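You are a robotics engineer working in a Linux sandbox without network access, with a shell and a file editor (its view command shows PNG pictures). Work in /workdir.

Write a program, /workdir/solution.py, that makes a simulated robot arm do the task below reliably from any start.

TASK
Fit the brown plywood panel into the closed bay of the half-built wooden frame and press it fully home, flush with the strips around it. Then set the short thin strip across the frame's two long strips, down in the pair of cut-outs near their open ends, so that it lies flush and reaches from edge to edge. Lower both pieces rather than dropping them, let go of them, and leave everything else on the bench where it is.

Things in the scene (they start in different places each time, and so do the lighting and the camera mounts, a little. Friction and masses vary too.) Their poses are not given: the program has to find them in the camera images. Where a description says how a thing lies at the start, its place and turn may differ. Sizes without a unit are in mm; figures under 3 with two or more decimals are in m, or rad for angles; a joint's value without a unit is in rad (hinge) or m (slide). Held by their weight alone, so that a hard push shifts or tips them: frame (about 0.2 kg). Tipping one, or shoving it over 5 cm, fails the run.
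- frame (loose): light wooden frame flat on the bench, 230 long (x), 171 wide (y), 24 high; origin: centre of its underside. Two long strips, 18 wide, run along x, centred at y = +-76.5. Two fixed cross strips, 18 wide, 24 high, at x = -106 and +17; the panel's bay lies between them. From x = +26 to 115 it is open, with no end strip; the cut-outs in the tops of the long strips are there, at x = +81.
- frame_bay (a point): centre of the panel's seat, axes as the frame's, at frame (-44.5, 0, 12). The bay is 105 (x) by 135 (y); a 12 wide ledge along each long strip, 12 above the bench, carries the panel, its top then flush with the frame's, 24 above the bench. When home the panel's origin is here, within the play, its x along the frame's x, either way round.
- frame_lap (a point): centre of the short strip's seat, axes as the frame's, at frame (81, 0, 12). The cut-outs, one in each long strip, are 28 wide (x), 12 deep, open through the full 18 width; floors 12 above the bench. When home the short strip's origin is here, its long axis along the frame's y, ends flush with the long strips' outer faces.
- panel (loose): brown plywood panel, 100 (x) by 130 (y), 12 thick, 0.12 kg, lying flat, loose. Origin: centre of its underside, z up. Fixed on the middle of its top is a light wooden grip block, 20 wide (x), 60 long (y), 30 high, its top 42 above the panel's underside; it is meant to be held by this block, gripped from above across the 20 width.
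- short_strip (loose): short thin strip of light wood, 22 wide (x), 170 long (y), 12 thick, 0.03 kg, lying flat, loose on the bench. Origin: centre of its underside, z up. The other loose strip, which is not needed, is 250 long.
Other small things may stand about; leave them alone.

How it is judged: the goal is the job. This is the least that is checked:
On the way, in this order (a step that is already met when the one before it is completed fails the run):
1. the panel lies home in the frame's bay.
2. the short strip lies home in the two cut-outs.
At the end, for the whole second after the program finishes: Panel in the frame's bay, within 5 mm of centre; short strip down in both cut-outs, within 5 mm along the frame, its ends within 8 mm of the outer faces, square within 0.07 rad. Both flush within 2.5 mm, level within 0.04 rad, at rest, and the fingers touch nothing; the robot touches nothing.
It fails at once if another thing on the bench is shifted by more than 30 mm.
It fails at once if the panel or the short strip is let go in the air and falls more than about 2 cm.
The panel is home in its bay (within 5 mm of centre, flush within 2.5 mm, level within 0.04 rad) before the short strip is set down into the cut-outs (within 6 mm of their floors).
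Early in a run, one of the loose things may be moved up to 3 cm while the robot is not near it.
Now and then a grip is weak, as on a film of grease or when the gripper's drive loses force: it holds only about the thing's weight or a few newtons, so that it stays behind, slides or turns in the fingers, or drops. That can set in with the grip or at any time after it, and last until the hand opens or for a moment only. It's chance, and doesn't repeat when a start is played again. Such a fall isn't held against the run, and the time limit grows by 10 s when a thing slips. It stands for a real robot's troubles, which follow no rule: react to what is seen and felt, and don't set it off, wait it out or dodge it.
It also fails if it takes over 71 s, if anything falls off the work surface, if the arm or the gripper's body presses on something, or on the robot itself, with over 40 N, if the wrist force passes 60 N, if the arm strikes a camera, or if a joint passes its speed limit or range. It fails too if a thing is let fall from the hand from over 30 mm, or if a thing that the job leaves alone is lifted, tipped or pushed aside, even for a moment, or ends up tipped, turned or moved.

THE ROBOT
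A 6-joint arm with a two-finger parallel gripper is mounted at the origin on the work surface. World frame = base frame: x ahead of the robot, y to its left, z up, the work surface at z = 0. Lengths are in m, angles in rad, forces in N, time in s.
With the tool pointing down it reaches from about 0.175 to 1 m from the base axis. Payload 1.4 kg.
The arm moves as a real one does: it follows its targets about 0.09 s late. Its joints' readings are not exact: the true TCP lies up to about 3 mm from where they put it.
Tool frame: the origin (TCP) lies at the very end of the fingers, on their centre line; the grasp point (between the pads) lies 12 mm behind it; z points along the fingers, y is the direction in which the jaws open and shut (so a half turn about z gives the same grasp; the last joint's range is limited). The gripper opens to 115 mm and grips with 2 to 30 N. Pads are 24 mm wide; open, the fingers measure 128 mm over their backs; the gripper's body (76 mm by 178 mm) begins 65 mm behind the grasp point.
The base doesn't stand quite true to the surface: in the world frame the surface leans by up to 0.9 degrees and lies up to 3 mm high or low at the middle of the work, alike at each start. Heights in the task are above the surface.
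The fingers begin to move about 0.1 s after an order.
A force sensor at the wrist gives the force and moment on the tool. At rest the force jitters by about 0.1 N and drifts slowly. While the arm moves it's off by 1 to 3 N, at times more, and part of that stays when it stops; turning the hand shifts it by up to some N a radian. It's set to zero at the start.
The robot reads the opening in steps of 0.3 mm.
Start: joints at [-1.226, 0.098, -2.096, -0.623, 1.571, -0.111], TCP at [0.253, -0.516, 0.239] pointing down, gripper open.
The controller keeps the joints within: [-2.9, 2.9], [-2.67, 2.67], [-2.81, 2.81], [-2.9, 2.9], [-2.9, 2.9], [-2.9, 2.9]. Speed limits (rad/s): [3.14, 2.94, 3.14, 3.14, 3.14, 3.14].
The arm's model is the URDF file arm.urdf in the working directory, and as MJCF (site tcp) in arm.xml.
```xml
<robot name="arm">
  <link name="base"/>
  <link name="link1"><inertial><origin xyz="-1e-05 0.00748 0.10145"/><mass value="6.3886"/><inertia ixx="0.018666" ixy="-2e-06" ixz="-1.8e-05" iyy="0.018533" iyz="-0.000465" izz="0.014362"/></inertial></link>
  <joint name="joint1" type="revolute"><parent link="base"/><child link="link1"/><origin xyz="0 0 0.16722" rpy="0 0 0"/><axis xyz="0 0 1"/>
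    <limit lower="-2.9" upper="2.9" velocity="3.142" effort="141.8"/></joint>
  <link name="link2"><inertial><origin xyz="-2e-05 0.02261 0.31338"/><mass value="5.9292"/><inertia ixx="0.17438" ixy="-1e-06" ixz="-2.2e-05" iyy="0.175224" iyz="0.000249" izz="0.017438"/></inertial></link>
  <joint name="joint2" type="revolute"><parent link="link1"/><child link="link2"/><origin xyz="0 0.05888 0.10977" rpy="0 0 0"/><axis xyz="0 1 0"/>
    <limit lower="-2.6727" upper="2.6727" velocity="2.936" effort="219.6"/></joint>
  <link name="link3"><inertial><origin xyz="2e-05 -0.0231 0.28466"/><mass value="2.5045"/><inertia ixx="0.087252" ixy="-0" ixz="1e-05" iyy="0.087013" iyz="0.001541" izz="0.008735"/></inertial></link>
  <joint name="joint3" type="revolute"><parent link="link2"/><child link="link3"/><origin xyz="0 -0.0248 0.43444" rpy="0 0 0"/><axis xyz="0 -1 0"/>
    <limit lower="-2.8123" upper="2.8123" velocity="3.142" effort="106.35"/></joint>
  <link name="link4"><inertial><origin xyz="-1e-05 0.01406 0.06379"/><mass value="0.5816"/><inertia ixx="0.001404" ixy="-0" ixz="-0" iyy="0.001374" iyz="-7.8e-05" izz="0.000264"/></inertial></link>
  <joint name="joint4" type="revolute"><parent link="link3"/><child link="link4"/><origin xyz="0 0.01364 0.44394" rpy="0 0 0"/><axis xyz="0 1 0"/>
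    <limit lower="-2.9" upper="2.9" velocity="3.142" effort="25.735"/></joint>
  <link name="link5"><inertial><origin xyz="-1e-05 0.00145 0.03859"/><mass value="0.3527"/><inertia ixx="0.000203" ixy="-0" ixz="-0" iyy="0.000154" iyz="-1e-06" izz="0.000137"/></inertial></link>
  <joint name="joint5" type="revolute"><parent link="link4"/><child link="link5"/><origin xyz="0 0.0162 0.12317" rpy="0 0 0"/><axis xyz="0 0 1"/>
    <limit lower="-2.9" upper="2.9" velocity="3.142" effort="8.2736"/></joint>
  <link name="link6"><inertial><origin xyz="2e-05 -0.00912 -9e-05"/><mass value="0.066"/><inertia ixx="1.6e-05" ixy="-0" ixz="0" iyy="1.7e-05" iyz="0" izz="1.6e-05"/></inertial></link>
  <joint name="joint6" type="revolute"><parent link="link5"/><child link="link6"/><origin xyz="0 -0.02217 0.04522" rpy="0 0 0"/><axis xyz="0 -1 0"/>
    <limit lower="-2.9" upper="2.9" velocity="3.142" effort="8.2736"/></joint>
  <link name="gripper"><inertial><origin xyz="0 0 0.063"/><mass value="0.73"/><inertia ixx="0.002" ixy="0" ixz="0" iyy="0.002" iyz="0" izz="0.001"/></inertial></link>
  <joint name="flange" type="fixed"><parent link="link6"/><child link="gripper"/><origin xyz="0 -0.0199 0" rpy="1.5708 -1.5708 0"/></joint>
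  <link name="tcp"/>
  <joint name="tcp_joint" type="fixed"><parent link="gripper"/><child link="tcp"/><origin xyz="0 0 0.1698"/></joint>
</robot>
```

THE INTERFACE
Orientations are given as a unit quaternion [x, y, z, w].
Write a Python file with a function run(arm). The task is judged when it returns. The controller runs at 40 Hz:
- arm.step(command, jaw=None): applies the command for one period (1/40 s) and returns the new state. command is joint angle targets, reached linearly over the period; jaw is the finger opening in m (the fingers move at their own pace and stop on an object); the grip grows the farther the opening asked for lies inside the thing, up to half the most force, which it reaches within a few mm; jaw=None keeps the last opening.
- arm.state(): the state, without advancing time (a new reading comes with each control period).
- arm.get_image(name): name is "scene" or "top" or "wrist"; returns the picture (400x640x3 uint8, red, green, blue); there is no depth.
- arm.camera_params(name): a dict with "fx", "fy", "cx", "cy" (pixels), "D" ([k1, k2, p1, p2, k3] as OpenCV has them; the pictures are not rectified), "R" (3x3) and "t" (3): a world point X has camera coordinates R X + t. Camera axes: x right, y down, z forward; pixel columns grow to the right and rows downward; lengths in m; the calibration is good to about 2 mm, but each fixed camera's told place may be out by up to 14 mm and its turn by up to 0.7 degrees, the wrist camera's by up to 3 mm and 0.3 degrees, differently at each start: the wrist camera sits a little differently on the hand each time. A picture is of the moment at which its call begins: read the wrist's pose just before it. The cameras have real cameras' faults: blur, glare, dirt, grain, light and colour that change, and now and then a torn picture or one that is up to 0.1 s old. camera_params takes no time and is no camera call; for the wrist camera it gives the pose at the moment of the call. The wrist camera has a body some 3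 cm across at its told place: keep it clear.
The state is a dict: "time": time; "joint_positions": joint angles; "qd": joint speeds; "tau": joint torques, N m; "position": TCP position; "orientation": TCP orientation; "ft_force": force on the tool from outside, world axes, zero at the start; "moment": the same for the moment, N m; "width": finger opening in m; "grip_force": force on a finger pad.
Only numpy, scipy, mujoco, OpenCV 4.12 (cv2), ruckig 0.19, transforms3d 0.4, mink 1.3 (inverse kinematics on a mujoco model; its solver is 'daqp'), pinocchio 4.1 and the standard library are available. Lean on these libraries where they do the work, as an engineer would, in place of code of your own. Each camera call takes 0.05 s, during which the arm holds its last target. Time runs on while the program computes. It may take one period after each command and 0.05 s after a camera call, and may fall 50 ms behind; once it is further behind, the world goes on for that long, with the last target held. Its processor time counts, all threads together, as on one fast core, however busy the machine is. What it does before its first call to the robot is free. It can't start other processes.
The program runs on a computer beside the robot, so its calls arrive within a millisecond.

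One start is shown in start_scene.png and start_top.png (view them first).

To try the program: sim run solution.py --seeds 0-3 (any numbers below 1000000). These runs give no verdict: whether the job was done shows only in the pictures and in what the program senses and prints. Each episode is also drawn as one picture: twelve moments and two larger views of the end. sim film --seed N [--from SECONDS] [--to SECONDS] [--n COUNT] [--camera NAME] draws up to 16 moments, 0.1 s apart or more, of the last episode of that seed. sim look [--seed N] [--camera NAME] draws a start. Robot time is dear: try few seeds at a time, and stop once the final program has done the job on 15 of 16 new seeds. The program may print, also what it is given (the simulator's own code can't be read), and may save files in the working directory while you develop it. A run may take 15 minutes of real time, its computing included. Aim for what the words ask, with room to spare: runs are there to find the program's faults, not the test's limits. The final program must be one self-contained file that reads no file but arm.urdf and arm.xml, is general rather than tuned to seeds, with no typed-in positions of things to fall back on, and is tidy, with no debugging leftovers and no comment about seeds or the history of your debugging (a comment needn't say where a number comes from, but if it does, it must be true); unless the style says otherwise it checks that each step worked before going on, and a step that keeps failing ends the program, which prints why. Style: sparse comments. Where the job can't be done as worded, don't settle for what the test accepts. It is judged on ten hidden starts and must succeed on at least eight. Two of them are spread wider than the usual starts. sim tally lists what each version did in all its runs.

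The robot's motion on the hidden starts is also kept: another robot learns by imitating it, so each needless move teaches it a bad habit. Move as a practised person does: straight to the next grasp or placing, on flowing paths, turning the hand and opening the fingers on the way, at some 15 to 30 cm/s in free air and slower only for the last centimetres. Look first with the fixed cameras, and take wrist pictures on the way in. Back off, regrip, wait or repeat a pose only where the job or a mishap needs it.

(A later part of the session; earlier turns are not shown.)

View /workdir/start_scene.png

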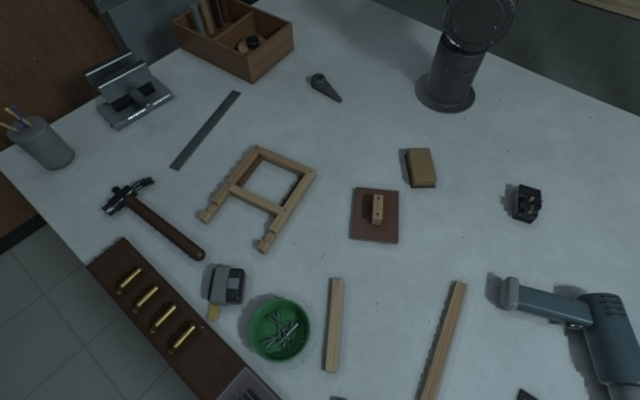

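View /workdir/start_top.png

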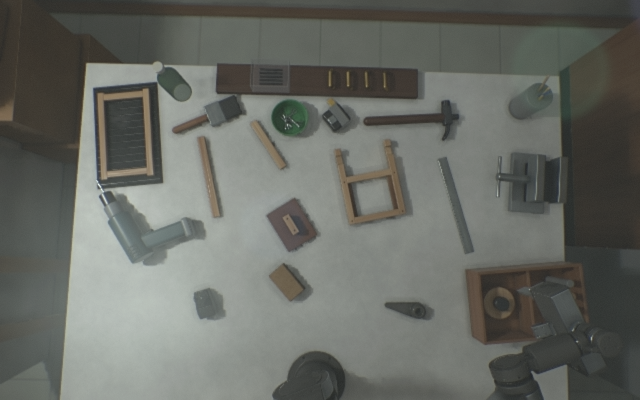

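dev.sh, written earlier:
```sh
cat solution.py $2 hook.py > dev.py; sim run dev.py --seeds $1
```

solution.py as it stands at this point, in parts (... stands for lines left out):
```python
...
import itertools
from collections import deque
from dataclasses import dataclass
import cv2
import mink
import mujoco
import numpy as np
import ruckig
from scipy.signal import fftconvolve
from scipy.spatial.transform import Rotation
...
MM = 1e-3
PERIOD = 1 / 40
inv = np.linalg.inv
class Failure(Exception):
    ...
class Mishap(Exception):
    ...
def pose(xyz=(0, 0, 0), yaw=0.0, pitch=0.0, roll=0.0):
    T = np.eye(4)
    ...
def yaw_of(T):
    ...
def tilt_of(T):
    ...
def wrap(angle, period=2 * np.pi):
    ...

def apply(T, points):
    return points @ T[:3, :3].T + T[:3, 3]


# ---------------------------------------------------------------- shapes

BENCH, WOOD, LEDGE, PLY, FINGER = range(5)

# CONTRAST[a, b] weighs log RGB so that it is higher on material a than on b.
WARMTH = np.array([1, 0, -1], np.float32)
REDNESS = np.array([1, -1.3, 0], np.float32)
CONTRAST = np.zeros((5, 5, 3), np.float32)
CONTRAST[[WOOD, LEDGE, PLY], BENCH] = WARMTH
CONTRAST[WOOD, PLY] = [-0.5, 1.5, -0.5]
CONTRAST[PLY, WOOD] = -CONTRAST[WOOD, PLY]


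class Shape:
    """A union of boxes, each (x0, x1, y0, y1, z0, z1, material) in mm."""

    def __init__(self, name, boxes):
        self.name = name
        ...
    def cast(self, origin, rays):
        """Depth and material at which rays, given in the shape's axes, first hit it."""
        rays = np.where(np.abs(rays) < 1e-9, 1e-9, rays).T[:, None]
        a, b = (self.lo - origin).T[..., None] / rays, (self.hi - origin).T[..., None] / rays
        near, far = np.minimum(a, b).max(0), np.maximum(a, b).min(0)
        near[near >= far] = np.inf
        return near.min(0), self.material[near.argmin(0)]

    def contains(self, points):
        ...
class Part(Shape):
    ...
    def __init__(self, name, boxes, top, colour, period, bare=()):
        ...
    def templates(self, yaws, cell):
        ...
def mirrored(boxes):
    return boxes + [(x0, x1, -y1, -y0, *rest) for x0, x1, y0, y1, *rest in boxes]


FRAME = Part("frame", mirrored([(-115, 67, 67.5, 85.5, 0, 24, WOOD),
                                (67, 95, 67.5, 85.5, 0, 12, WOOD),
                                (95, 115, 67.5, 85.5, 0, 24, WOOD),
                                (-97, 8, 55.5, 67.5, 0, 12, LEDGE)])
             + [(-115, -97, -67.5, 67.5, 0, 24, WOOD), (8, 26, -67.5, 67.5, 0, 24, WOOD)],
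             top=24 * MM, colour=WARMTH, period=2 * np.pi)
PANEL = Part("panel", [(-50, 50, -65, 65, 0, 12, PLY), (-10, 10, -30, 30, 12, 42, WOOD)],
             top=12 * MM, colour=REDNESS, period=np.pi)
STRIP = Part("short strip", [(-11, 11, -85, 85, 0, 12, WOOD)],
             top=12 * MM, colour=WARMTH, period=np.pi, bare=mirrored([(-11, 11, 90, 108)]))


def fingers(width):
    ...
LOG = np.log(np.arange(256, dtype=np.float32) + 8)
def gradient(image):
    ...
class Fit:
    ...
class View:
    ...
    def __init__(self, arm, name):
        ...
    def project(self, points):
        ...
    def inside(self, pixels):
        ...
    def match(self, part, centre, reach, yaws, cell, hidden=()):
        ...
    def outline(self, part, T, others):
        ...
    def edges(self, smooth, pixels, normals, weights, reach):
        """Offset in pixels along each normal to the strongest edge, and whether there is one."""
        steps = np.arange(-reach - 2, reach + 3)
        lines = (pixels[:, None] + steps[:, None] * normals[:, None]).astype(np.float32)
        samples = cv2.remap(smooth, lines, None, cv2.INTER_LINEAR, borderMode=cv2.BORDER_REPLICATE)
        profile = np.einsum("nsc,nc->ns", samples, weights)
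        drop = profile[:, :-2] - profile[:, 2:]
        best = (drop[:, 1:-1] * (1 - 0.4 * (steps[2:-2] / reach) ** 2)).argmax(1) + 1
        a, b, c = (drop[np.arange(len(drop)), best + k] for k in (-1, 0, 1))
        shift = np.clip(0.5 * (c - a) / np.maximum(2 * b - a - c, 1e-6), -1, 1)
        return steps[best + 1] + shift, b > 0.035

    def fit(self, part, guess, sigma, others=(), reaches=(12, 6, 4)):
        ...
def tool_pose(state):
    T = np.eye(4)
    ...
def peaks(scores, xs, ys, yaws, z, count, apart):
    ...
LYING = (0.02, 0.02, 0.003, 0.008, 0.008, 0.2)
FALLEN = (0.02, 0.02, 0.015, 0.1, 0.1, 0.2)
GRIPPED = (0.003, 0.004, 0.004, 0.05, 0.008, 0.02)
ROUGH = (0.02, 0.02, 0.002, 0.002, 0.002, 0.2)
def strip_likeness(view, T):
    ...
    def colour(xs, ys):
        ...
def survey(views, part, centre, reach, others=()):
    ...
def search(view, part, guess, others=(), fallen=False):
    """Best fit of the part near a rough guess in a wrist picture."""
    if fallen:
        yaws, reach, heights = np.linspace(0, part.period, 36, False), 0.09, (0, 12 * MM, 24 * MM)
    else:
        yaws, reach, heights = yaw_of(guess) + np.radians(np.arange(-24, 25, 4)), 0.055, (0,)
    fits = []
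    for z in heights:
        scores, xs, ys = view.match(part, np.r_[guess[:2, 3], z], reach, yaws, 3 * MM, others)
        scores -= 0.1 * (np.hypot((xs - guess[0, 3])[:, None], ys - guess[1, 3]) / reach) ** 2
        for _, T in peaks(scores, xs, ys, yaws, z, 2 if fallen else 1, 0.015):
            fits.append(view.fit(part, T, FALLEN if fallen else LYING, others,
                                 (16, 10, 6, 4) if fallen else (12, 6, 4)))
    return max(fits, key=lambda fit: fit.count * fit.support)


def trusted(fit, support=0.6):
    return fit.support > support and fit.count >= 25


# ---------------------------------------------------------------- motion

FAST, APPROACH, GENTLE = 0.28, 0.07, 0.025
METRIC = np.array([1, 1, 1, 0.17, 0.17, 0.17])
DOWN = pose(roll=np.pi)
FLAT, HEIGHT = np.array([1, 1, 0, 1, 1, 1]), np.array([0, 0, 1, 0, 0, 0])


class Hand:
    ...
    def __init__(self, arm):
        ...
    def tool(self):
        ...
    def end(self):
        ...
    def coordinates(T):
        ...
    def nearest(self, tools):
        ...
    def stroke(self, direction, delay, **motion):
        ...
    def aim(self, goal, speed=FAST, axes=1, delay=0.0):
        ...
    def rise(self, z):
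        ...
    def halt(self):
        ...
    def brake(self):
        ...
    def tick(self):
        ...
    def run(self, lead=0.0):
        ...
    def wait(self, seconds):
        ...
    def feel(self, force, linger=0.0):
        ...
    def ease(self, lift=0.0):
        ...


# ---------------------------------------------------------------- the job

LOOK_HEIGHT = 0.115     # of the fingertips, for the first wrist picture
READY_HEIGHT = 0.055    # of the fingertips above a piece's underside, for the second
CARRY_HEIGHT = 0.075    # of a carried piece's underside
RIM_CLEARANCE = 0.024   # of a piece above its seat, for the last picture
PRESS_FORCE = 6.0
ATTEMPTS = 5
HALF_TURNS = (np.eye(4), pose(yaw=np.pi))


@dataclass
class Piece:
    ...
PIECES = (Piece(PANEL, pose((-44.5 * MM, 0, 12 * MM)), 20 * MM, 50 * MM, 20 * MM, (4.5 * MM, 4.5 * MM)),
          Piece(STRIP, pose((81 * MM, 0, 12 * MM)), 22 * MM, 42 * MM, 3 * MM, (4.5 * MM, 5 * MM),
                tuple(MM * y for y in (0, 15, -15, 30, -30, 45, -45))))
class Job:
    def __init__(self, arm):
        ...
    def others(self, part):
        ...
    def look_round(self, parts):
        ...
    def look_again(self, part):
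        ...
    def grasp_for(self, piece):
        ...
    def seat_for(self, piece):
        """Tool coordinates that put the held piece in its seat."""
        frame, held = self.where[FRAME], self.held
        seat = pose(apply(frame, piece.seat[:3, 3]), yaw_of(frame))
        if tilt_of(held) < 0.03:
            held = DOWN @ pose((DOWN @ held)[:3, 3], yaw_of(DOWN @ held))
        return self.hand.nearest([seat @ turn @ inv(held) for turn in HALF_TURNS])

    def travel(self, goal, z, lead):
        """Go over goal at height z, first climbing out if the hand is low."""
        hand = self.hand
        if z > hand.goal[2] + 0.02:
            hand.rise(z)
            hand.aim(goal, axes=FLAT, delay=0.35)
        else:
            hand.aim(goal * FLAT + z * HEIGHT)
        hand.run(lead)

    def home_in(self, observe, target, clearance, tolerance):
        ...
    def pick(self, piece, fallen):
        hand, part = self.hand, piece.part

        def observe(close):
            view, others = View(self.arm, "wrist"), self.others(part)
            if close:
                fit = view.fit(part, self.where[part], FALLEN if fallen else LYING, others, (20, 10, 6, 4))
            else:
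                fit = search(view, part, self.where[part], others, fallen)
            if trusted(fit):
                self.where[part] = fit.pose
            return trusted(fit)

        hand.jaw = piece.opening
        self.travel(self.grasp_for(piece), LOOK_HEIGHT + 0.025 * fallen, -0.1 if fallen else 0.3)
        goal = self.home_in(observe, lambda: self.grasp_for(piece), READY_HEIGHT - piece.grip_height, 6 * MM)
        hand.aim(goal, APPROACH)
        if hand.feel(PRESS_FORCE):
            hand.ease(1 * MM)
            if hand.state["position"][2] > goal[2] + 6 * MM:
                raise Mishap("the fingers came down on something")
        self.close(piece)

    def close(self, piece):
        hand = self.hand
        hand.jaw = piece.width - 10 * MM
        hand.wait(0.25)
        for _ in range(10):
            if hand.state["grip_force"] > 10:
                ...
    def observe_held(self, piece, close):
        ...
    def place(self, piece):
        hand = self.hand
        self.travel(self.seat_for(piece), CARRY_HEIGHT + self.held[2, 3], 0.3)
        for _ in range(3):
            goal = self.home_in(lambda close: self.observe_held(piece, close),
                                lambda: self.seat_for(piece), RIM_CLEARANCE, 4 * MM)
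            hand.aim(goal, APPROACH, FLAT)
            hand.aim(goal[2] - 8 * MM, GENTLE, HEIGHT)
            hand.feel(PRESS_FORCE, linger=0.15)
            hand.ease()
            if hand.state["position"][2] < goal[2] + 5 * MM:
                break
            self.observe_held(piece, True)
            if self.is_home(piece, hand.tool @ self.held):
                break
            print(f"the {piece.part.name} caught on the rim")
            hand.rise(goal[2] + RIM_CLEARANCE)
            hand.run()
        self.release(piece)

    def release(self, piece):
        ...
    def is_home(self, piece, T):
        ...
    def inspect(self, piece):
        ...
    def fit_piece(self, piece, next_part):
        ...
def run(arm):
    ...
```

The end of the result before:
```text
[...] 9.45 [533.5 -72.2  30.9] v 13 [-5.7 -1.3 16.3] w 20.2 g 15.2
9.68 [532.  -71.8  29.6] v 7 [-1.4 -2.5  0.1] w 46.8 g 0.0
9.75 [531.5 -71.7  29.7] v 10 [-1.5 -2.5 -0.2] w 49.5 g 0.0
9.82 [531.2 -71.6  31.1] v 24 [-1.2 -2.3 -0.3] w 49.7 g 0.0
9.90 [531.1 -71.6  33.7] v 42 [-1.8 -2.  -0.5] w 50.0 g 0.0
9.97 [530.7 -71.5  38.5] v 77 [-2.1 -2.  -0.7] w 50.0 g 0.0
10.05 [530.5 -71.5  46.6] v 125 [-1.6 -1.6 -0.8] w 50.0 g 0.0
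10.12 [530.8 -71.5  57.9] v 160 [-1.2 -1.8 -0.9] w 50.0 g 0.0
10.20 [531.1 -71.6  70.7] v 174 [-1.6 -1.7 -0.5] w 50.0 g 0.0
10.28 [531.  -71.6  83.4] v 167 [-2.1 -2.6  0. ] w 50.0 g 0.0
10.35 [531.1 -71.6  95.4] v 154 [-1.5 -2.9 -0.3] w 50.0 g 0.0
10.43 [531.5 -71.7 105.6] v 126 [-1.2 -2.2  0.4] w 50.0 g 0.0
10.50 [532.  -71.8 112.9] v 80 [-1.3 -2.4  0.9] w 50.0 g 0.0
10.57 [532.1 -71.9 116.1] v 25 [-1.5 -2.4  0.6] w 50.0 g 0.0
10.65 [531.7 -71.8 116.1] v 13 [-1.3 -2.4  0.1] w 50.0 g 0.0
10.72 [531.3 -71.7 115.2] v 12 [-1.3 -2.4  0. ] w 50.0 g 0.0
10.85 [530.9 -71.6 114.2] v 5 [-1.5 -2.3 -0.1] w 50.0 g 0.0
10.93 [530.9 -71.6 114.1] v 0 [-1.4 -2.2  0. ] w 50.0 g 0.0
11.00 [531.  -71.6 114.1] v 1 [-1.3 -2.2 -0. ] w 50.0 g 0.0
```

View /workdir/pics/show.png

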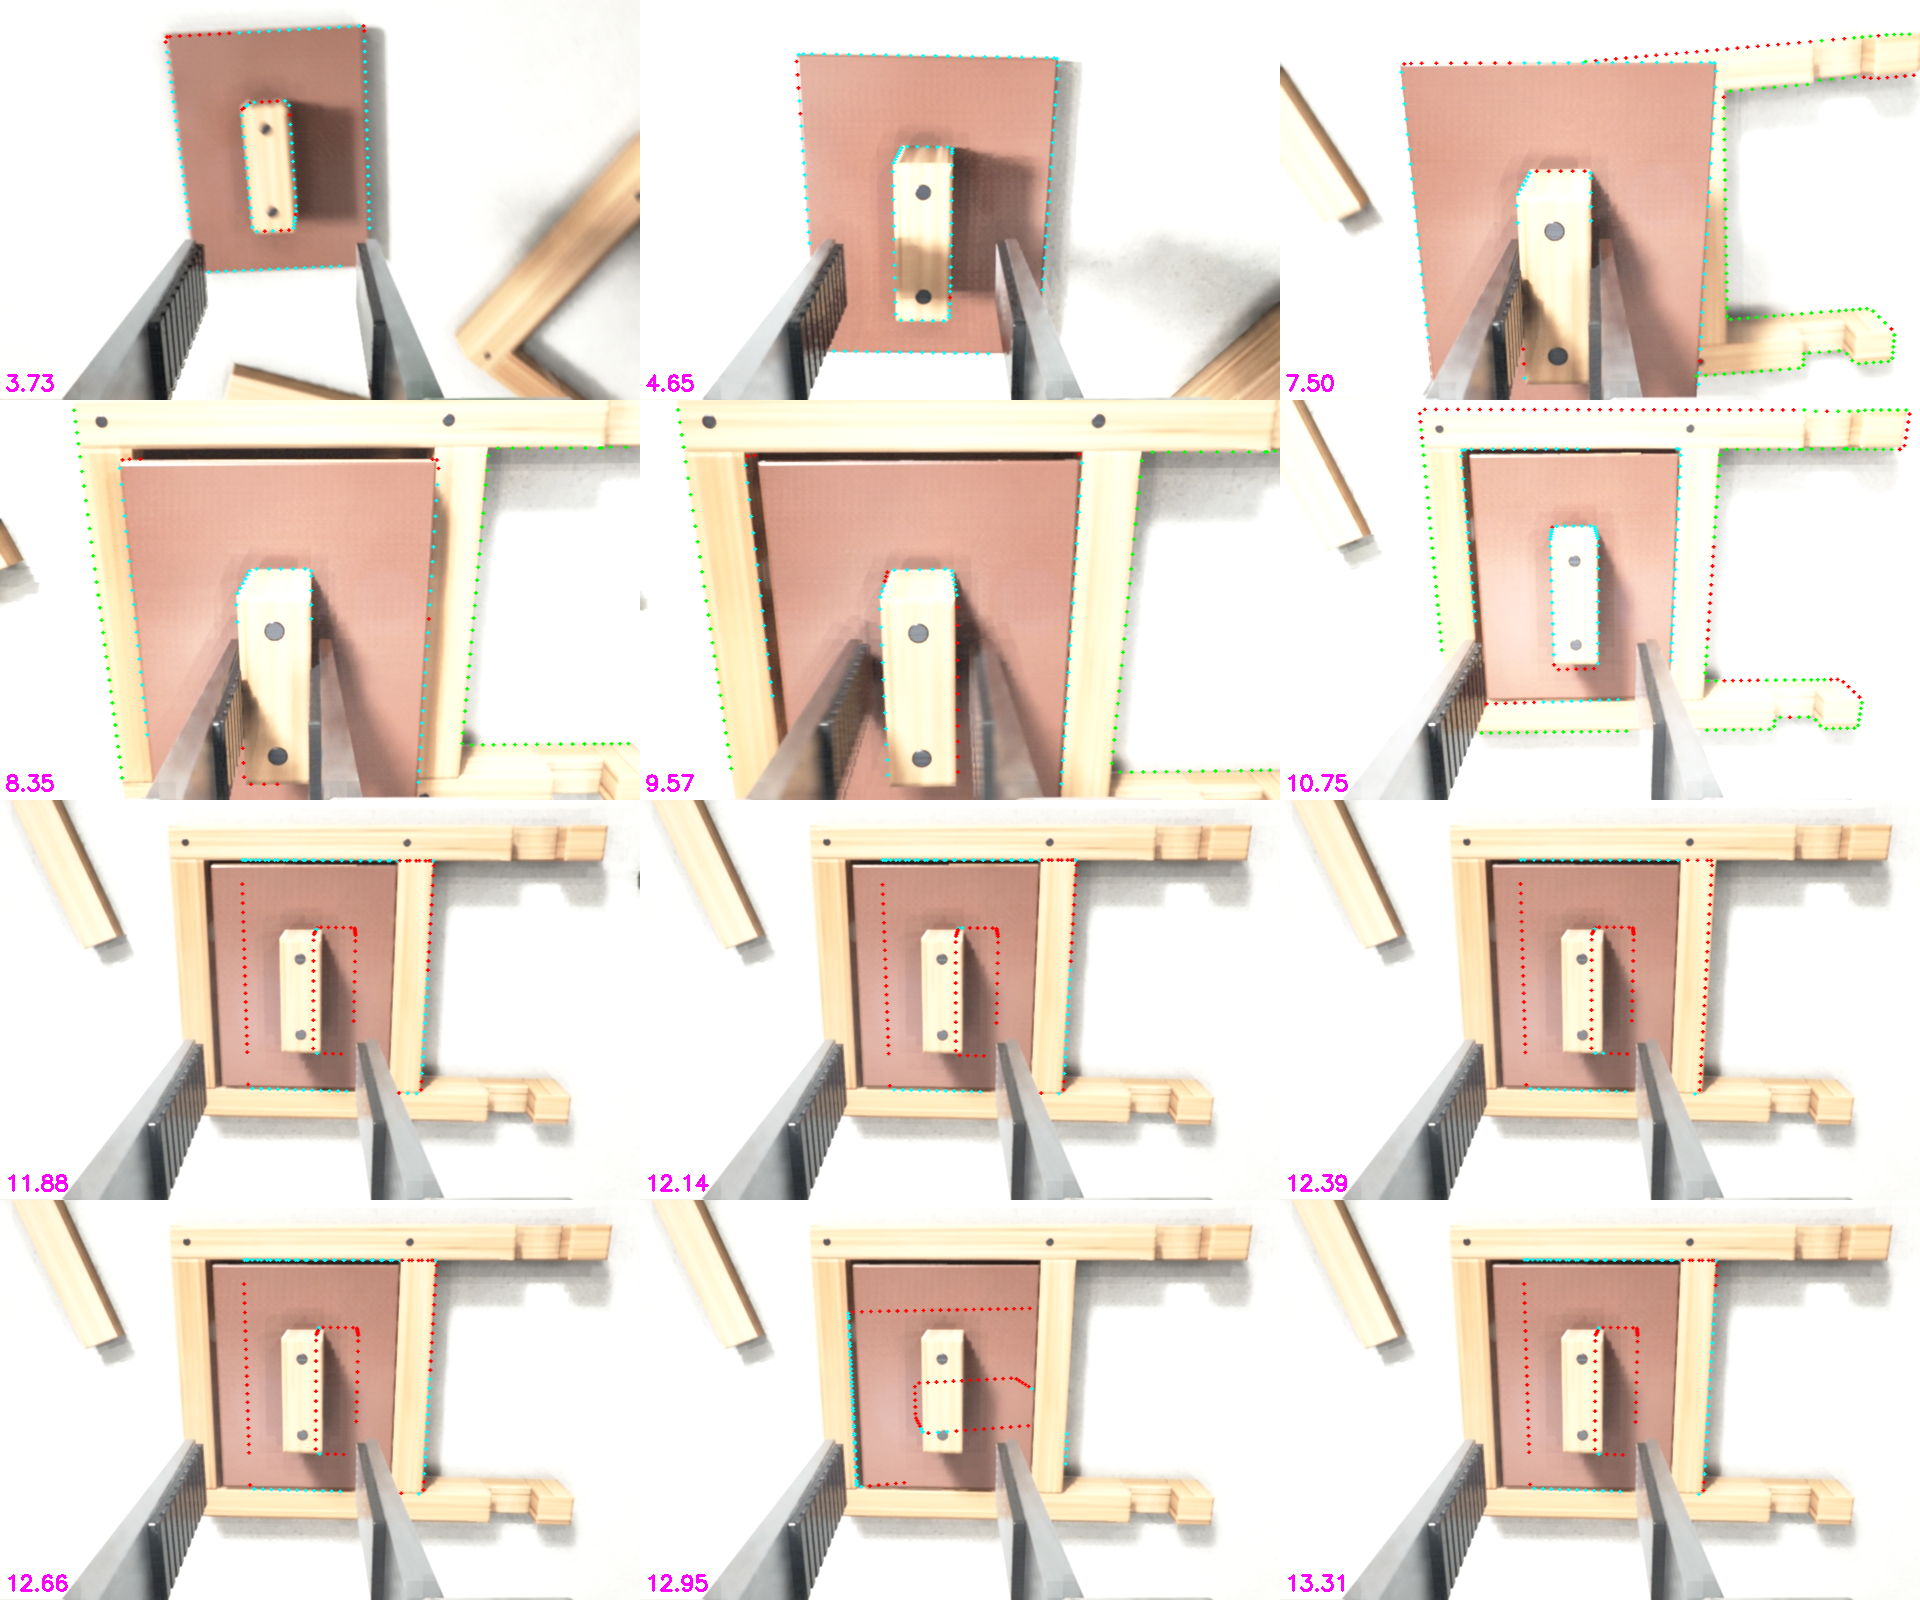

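```bash
cd /workdir; python - <<'E'
s=open('solution.py').read()
def rep(a,b):
    global s
    assert s.count(a)==1,(s.count(a),a)
    s=s.replace(a,b)
rep("BENCH, WOOD, LEDGE, PLY, FINGER = range(5)","BENCH, WOOD, WALL, LEDGE, PLY, BLOCK, FINGER = range(7)     # WALL: a side face of WOOD")
rep('''CONTRAST = np.zeros((5, 5, 3), np.float32)
CONTRAST[[WOOD, LEDGE, PLY], BENCH] = WARMTH
CONTRAST[WOOD, PLY] = [-0.5, 1.5, -0.5]
CONTRAST[PLY, WOOD] = -CONTRAST[WOOD, PLY]
''','''CONTRAST = np.zeros((7, 7, 3), np.float32)
CONTRAST[[WOOD, WALL, LEDGE, PLY, BLOCK], BENCH] = WARMTH
CONTRAST[[WOOD, BLOCK], PLY] = (-0.5, 1.5, -0.5)
CONTRAST[PLY, [WOOD, BLOCK]] = (0.5, -1.5, 0.5)
CONTRAST[[PLY, PLY, WOOD], [WALL, LEDGE, LEDGE]] = (0.2, 0.2, 0)
''')
rep("so that it is higher on material a than on b.","so that it is higher on material a, in front, than on b, behind.")
rep('''        near, far = np.minimum(a, b).max(0), np.maximum(a, b).min(0)
        near[near >= far] = np.inf
        return near.min(0), self.material[near.argmin(0)]
''','''        entry = np.minimum(a, b)
        near = entry.max(0)
        near[near >= np.maximum(a, b).min(0)] = np.inf
        first = near.argmin(0), np.arange(near.shape[1])
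        material = self.material[first[0]]
        return near[first], np.where((material == WOOD) & (near[first] > entry[2][first]), WALL, material)
''')
rep("12, 42, WOOD)","12, 42, BLOCK)")
rep("return steps[best + 1] + shift, b > 0.035","return steps[best + 1] + shift, b > np.clip(4 * np.percentile(np.abs(drop), 25), 0.012, 0.035)")
rep('''    fits = []
    for z in heights:
        scores, xs, ys = view.match(part, np.r_[guess[:2, 3], z], reach, yaws, 3 * MM, others)
''','''    fits = [view.fit(part, guess, FALLEN, others)] if fallen else []
    for z in heights:
        scores, xs, ys = view.match(part, np.r_[guess[:2, 3], z], reach, yaws, 3 * MM,
                                    () if part is PANEL else others)
''')
rep("FAST, APPROACH, GENTLE = 0.28, 0.07, 0.025","FAST, DESCENT, APPROACH, GENTLE = 0.28, 0.15, 0.07, 0.03")
rep("RIM_CLEARANCE = 0.024","RIM_CLEARANCE = 0.028")
a=s.index("    def travel(");b=s.index("    def pick(")
s=s[:a]+'''    def travel(self, goal, z):
        """Set off to go over goal at height z, first climbing out if the hand is low."""
        hand = self.hand
        if z > hand.goal[2] + 0.02:
            hand.rise(z)
            hand.aim(goal, axes=FLAT, delay=0.35)
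        else:
            hand.aim(goal * FLAT + z * HEIGHT)

    def home_in(self, observe, target, clearance, tolerance, blend):
        """Come down to clearance above a target that wrist pictures keep correcting."""
        hand, high, last = self.hand, self.hand.goal[2], None
        if blend:
            hand.run(0.35)
            hand.aim(target()[2] + clearance, DESCENT, HEIGHT)
            hand.wait(0.125)
        else:
            hand.run(-0.1)
        for _ in range(5):
            if not observe(last is not None):
                last = None
                hand.aim(high, DESCENT, HEIGHT)
                hand.run(-0.15)
                continue
            goal = target()
            if last is not None and np.abs((goal - last) * METRIC * (1, 1, 0.5, 1, 1, 1)).max() < tolerance:
                return goal
            last = goal
            hand.aim(goal + clearance * HEIGHT, DESCENT)
            hand.run(0.2)
            hand.aim(hand.goal[2] - 6 * MM, GENTLE, HEIGHT)     # creep on during the next picture
            hand.wait(0.2)
        raise Mishap("the wrist camera gives no steady view")

'''+s[b:]
rep('''        self.travel(self.grasp_for(piece), LOOK_HEIGHT + 0.025 * fallen, -0.1 if fallen else 0.3)
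        goal = self.home_in(observe, lambda: self.grasp_for(piece), READY_HEIGHT - piece.grip_height, 6 * MM)
        hand.aim(goal, APPROACH)
        if hand.feel(PRESS_FORCE):
            hand.ease(1 * MM)
            if hand.state["position"][2] > goal[2] + 6 * MM:
                raise Mishap("the fingers came down on something")
        self.close(piece)

    def close(self, piece):
        hand = self.hand
        hand.jaw = piece.width - 10 * MM
        hand.wait(0.25)
        for _ in range(10):
''','''        self.travel(self.grasp_for(piece), LOOK_HEIGHT + 0.025 * fallen)
        goal = self.home_in(observe, lambda: self.grasp_for(piece), READY_HEIGHT - piece.grip_height,
                            6 * MM, blend=not fallen)
        hand.aim(goal, APPROACH)
        touched = hand.feel(PRESS_FORCE, linger=-0.075)
        if touched and hand.state["position"][2] > goal[2] + 7 * MM:
            hand.ease(1 * MM)
            raise Mishap("the fingers came down on something")
        hand.jaw = piece.width - 10 * MM
        if touched or hand.feel(PRESS_FORCE, linger=0.1):
            hand.ease(1 * MM)
        self.confirm_grip(piece)

    def confirm_grip(self, piece):
        hand = self.hand
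        for _ in range(16):
''')
rep('''self.held[2, 3], 0.3)
        for _ in range(3):''','''self.held[2, 3])
        for attempt in range(3):''')
rep("RIM_CLEARANCE, 4 * MM)","RIM_CLEARANCE, 5 * MM, blend=attempt == 0)")
rep("            hand.rise(goal[2] + RIM_CLEARANCE)\n            hand.run()\n","            hand.rise(goal[2] + RIM_CLEARANCE)\n")
rep('''        for attempt in range(3):
            goal''','''        for attempt in range(3):
            if attempt:
                hand.rise(hand.goal[2] + RIM_CLEARANCE)
            goal''')
rep("            hand.rise(goal[2] + RIM_CLEARANCE)\n","")
open('solution.py','w').write(s)
E
cat > refit.py <<'E'
import sys,pickle
from solution import *
np.set_printoptions(precision=3,suppress=True,linewidth=170)
class Fake:
    def __init__(s,st,p,im): s.a=(st,p,im)
    def state(s): return s.a[0]
    def camera_params(s,n): return s.a[1]
    def get_image(s,n): return s.a[2]
r=pickle.load(open('data/r_673969131.pkl','rb'))
F=pose((.5757,-.0828,-.001),-.266); seat=F@PIECES[0].seat
for n,st,p,im in r['shots']:
    if n=='wrist' and 9<st['time']<14:
        v=View(Fake(st,p,im),n); f=v.fit(FRAME,F,LYING,[(PANEL,seat)]); g=v.fit(PANEL,seat,FALLEN,[(FRAME,f.pose)])
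        h=search(v,PANEL,pose((.02,.01,0),.3)@seat,[(FRAME,f.pose)],True)
        print('%.2f'%st['time'],f.pose[:3,3]*1e3,'%.2f'%f.support,[((inv(f.pose@PIECES[0].seat)@x.pose)[:3,3]*1e3,'%.3f %.2f %d'%(tilt_of(x.pose),x.support,x.count)) for x in (g,h)])
E
python refit.py
```

```text
9.57 [575.711 -82.667  -0.824] 1.00 [(array([ 1.084, -0.39 , -1.108]), '0.035 0.91 98'), (array([ 0.117, 95.273,  0.156]), '0.080 0.55 29')]
10.75 [575.249 -83.345  -0.701] 0.79 [(array([ 0.544,  0.222, -2.457]), '0.030 0.89 113'), (array([-1.09 , 97.407,  7.373]), '0.101 0.56 40')]
11.88 [574.996 -83.221  -0.763] 0.84 [(array([ 0.956,  0.294, -1.846]), '0.021 0.92 124'), (array([-12.465,  77.341, -19.685]), '0.058 0.61 35')]
12.14 [574.982 -83.237  -0.98 ] 0.85 [(array([ 0.791,  0.175, -2.555]), '0.023 0.96 130'), (array([ 0.112, 98.232, -2.936]), '0.010 0.51 27')]
12.39 [574.991 -83.221  -0.939] 0.85 [(array([ 0.754,  0.054, -2.67 ]), '0.023 0.96 130'), (array([-12.261,  77.48 , -19.86 ]), '0.058 0.60 30')]
12.66 [574.987 -83.222  -0.951] 0.85 [(array([ 0.772,  0.054, -2.61 ]), '0.023 0.95 128'), (array([-0.024, 97.485,  9.595]), '0.095 0.47 41')]
12.95 [575.027 -83.22   -0.866] 0.85 [(array([ 0.718,  0.035, -2.763]), '0.023 0.96 129'), (array([-15.765,  97.623,  14.4  ]), '0.013 0.49 37')]
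13.31 [575.008 -83.217  -0.892] 0.85 [(array([ 0.746,  0.048, -2.691]), '0.023 0.96 129'), (array([-12.175,  77.556, -19.52 ]), '0.061 0.70 47')]
13.58 [575.378 -83.51   -0.769] 0.79 [(array([ 0.307,  0.235, -2.805]), '0.016 0.91 123'), (array([-0.754, 97.427,  8.014]), '0.070 0.46 32')]
13.88 [575.006 -83.216  -0.897] 0.85 [(array([ 0.747,  0.051, -2.676]), '0.023 0.96 129'), (array([-10.569,  77.529, -19.337]), '0.061 0.67 41')]
```

```bash
cd /workdir; sed -i 's/pose((.02,.01,0),.3)@seat/seat@pose((.02,.01,0),.3)/' refit.py; python refit.py | head -5; bash dev.sh 0-3
```

```text
9.57 [575.711 -82.667  -0.824] 1.00 [(array([ 1.084, -0.39 , -1.108]), '0.035 0.91 98'), (array([ 1.086, -0.388, -1.113]), '0.035 0.92 98')]
10.75 [575.249 -83.345  -0.701] 0.79 [(array([ 0.544,  0.222, -2.457]), '0.030 0.89 113'), (array([ 0.541,  0.228, -2.474]), '0.033 0.89 113')]
11.88 [574.996 -83.221  -0.763] 0.84 [(array([ 0.956,  0.294, -1.846]), '0.021 0.92 124'), (array([ 0.937,  0.287, -1.908]), '0.021 0.93 125')]
12.14 [574.982 -83.237  -0.98 ] 0.85 [(array([ 0.791,  0.175, -2.555]), '0.023 0.96 130'), (array([ 0.792,  0.179, -2.548]), '0.023 0.96 130')]
12.39 [574.991 -83.221  -0.939] 0.85 [(array([ 0.754,  0.054, -2.67 ]), '0.023 0.96 130'), (array([ 0.751,  0.051, -2.675]), '0.023 0.96 130')]
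seed 0: ran (42.83 s, 0.98 s of it while the program computed)
  peaks (forces smoothed over 0.04 s; joint_speed as a share of its limit): {'wrist_N': 19.26, 'joint_speed': 0.48}
  printed:
      t=5.3 feel False z-goal -0.1 grip 0.0
      t=5.5 feel False z-goal -0.9 grip 0.0
      t=8.9 feel True z-goal 11.0 grip 15.2
      t=9.2 panel err [ 1.9 -0.7 -0.2] yaw -0.001 tilt 0.036 True
      t=12.5 feel False z-goal 0.2 grip 0.0
      t=12.6 feel False z-goal -0.6 grip 0.0
      t=16.4 feel True z-goal 5.1 grip 15.1
      t=17.7 short strip err [ 3.9  0.8 12.1] yaw -0.004 tilt 0.138 False
      t=17.9 short strip err [ 3.8  0.6 10.6] yaw -0.009 tilt 0.129 False
    the short strip is not home
      t=21.8 feel False z-goal -0.0 grip 0.0
      t=22.0 feel False z-goal -0.8 grip 0.0
      t=24.6 feel True z-goal 5.1 grip 15.1
      t=26.0 short strip err [2.9 1.7 7.1] yaw 0.007 tilt 0.109 False
      t=26.2 short strip err [2.8 1.7 8.8] yaw 0.006 tilt 0.126 False
    the short strip is not home
      t=29.9 feel False z-goal -0.9 grip 0.0
      t=30.1 feel False z-goal -0.9 grip 0.0
    short strip: the wrist camera gives no steady view
      t=37.1 feel False z-goal -0.2 grip 0.0
      t=37.3 feel False z-goal -1.2 grip 0.0
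    short strip: the fingers did not close on it
      t=41.0 feel False z-goal -0.2 grip 0.0
      t=41.1 feel False z-goal -1.1 grip 0.0
    short strip: the fingers did not close on it
    stopped: the short strip is not home after 5 tries
    data/r_844929843.pkl
seed 1: ran (38.53 s, 0.9 s of it while the program computed)
  peaks (forces smoothed over 0.04 s; joint_speed as a share of its limit): {'wrist_N': 20.88, 'joint_speed': 0.43}
  printed:
      t=5.2 feel False z-goal -0.5 grip 0.0
      t=5.4 feel False z-goal -1.2 grip 0.0
      t=9.5 feel True z-goal 7.6 grip 15.1
      t=9.8 panel err [ 1.3 -1.1  6.8] yaw 0.001 tilt 0.067 False
      t=11.0 panel err [ 2.2 -0.   2.2] yaw 0.001 tilt 0.063 False
    the panel is not home
      t=14.0 feel False z-goal -0.5 grip 0.0
      t=14.2 feel False z-goal -0.9 grip 0.0
      t=16.9 feel True z-goal 8.3 grip 15.1
      t=17.2 panel err [ 0.4 -0.8  4.3] yaw 0.006 tilt 0.060 False
      t=18.4 panel err [ 1.4 -0.5  0.5] yaw 0.006 tilt 0.025 True
      t=22.1 feel False z-goal -0.1 grip 0.0
      t=22.3 feel False z-goal -0.7 grip 0.0
      t=27.2 feel True z-goal 1.4 grip 15.1
      t=28.5 short strip err [ 0.8 -5.5 -2. ] yaw 0.005 tilt 0.015 False
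      t=28.7 short strip err [ 0.8 -5.3 -1.4] yaw 0.004 tilt 0.015 False
    the short strip is not home
      t=31.8 feel False z-goal 0.2 grip 0.0
      t=32.0 feel False z-goal -0.8 grip 0.0
      t=35.8 feel True z-goal 3.4 grip 15.1
      t=37.2 short strip err [ 2.4 -2.6  1.5] yaw 0.002 tilt 0.010 True
    the panel and the short strip are home
    data/r_831846046.pkl
seed 2: ran (28.77 s, 0.64 s of it while the program computed)
  peaks (forces smoothed over 0.04 s; joint_speed as a share of its limit): {'wrist_N': 23.2, 'joint_speed': 0.25}
  printed:
      t=5.2 feel False z-goal -0.6 grip 0.0
      t=5.3 feel False z-goal -0.9 grip 0.0
      t=9.5 feel True z-goal 4.1 grip 15.1
    the panel is not home
      t=13.8 feel False z-goal -0.6 grip 0.0
      t=14.0 feel False z-goal -0.7 grip 0.0
      t=16.9 feel True z-goal 3.2 grip 15.1
      t=17.1 panel err [-1.2 -0.   1.4] yaw 0.004 tilt 0.046 True
      t=21.1 feel False z-goal -0.1 grip 0.0
      t=21.3 feel False z-goal -0.6 grip 0.0
      t=26.1 feel True z-goal 4.0 grip 15.1
      t=27.5 short strip err [ 2.2 -2.9  2.9] yaw 0.004 tilt 0.011 True
    the panel and the short strip are home
    data/r_835400821.pkl
seed 3: ran (20.92 s, 0.45 s of it while the program computed)
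  peaks (forces smoothed over 0.04 s; joint_speed as a share of its limit): {'wrist_N': 21.82, 'joint_speed': 0.53}
  printed:
      t=5.0 feel False z-goal -0.4 grip 0.0
      t=5.2 feel False z-goal -0.9 grip 0.0
      t=9.1 feel True z-goal 8.0 grip 15.1
      t=9.4 panel err [ 1.7 -2.2 -0.7] yaw -0.003 tilt 0.035 True
      t=13.5 feel False z-goal -0.1 grip 0.0
      t=13.7 feel False z-goal -0.6 grip 0.0
      t=18.3 feel True z-goal 2.4 grip 15.1
      t=19.6 short strip err [ 2.  -1.1  0.5] yaw 0.005 tilt 0.016 True
    the panel and the short strip are home
    data/r_802123737.pkl
seed 0 drawn, picture: /workdir/pics/film_20_0.png
seed 1 drawn, picture: /workdir/pics/film_20_1.png
seed 2 drawn, picture: /workdir/pics/film_20_2.png
seed 3 drawn, picture: /workdir/pics/film_20_3.png
4 run
```

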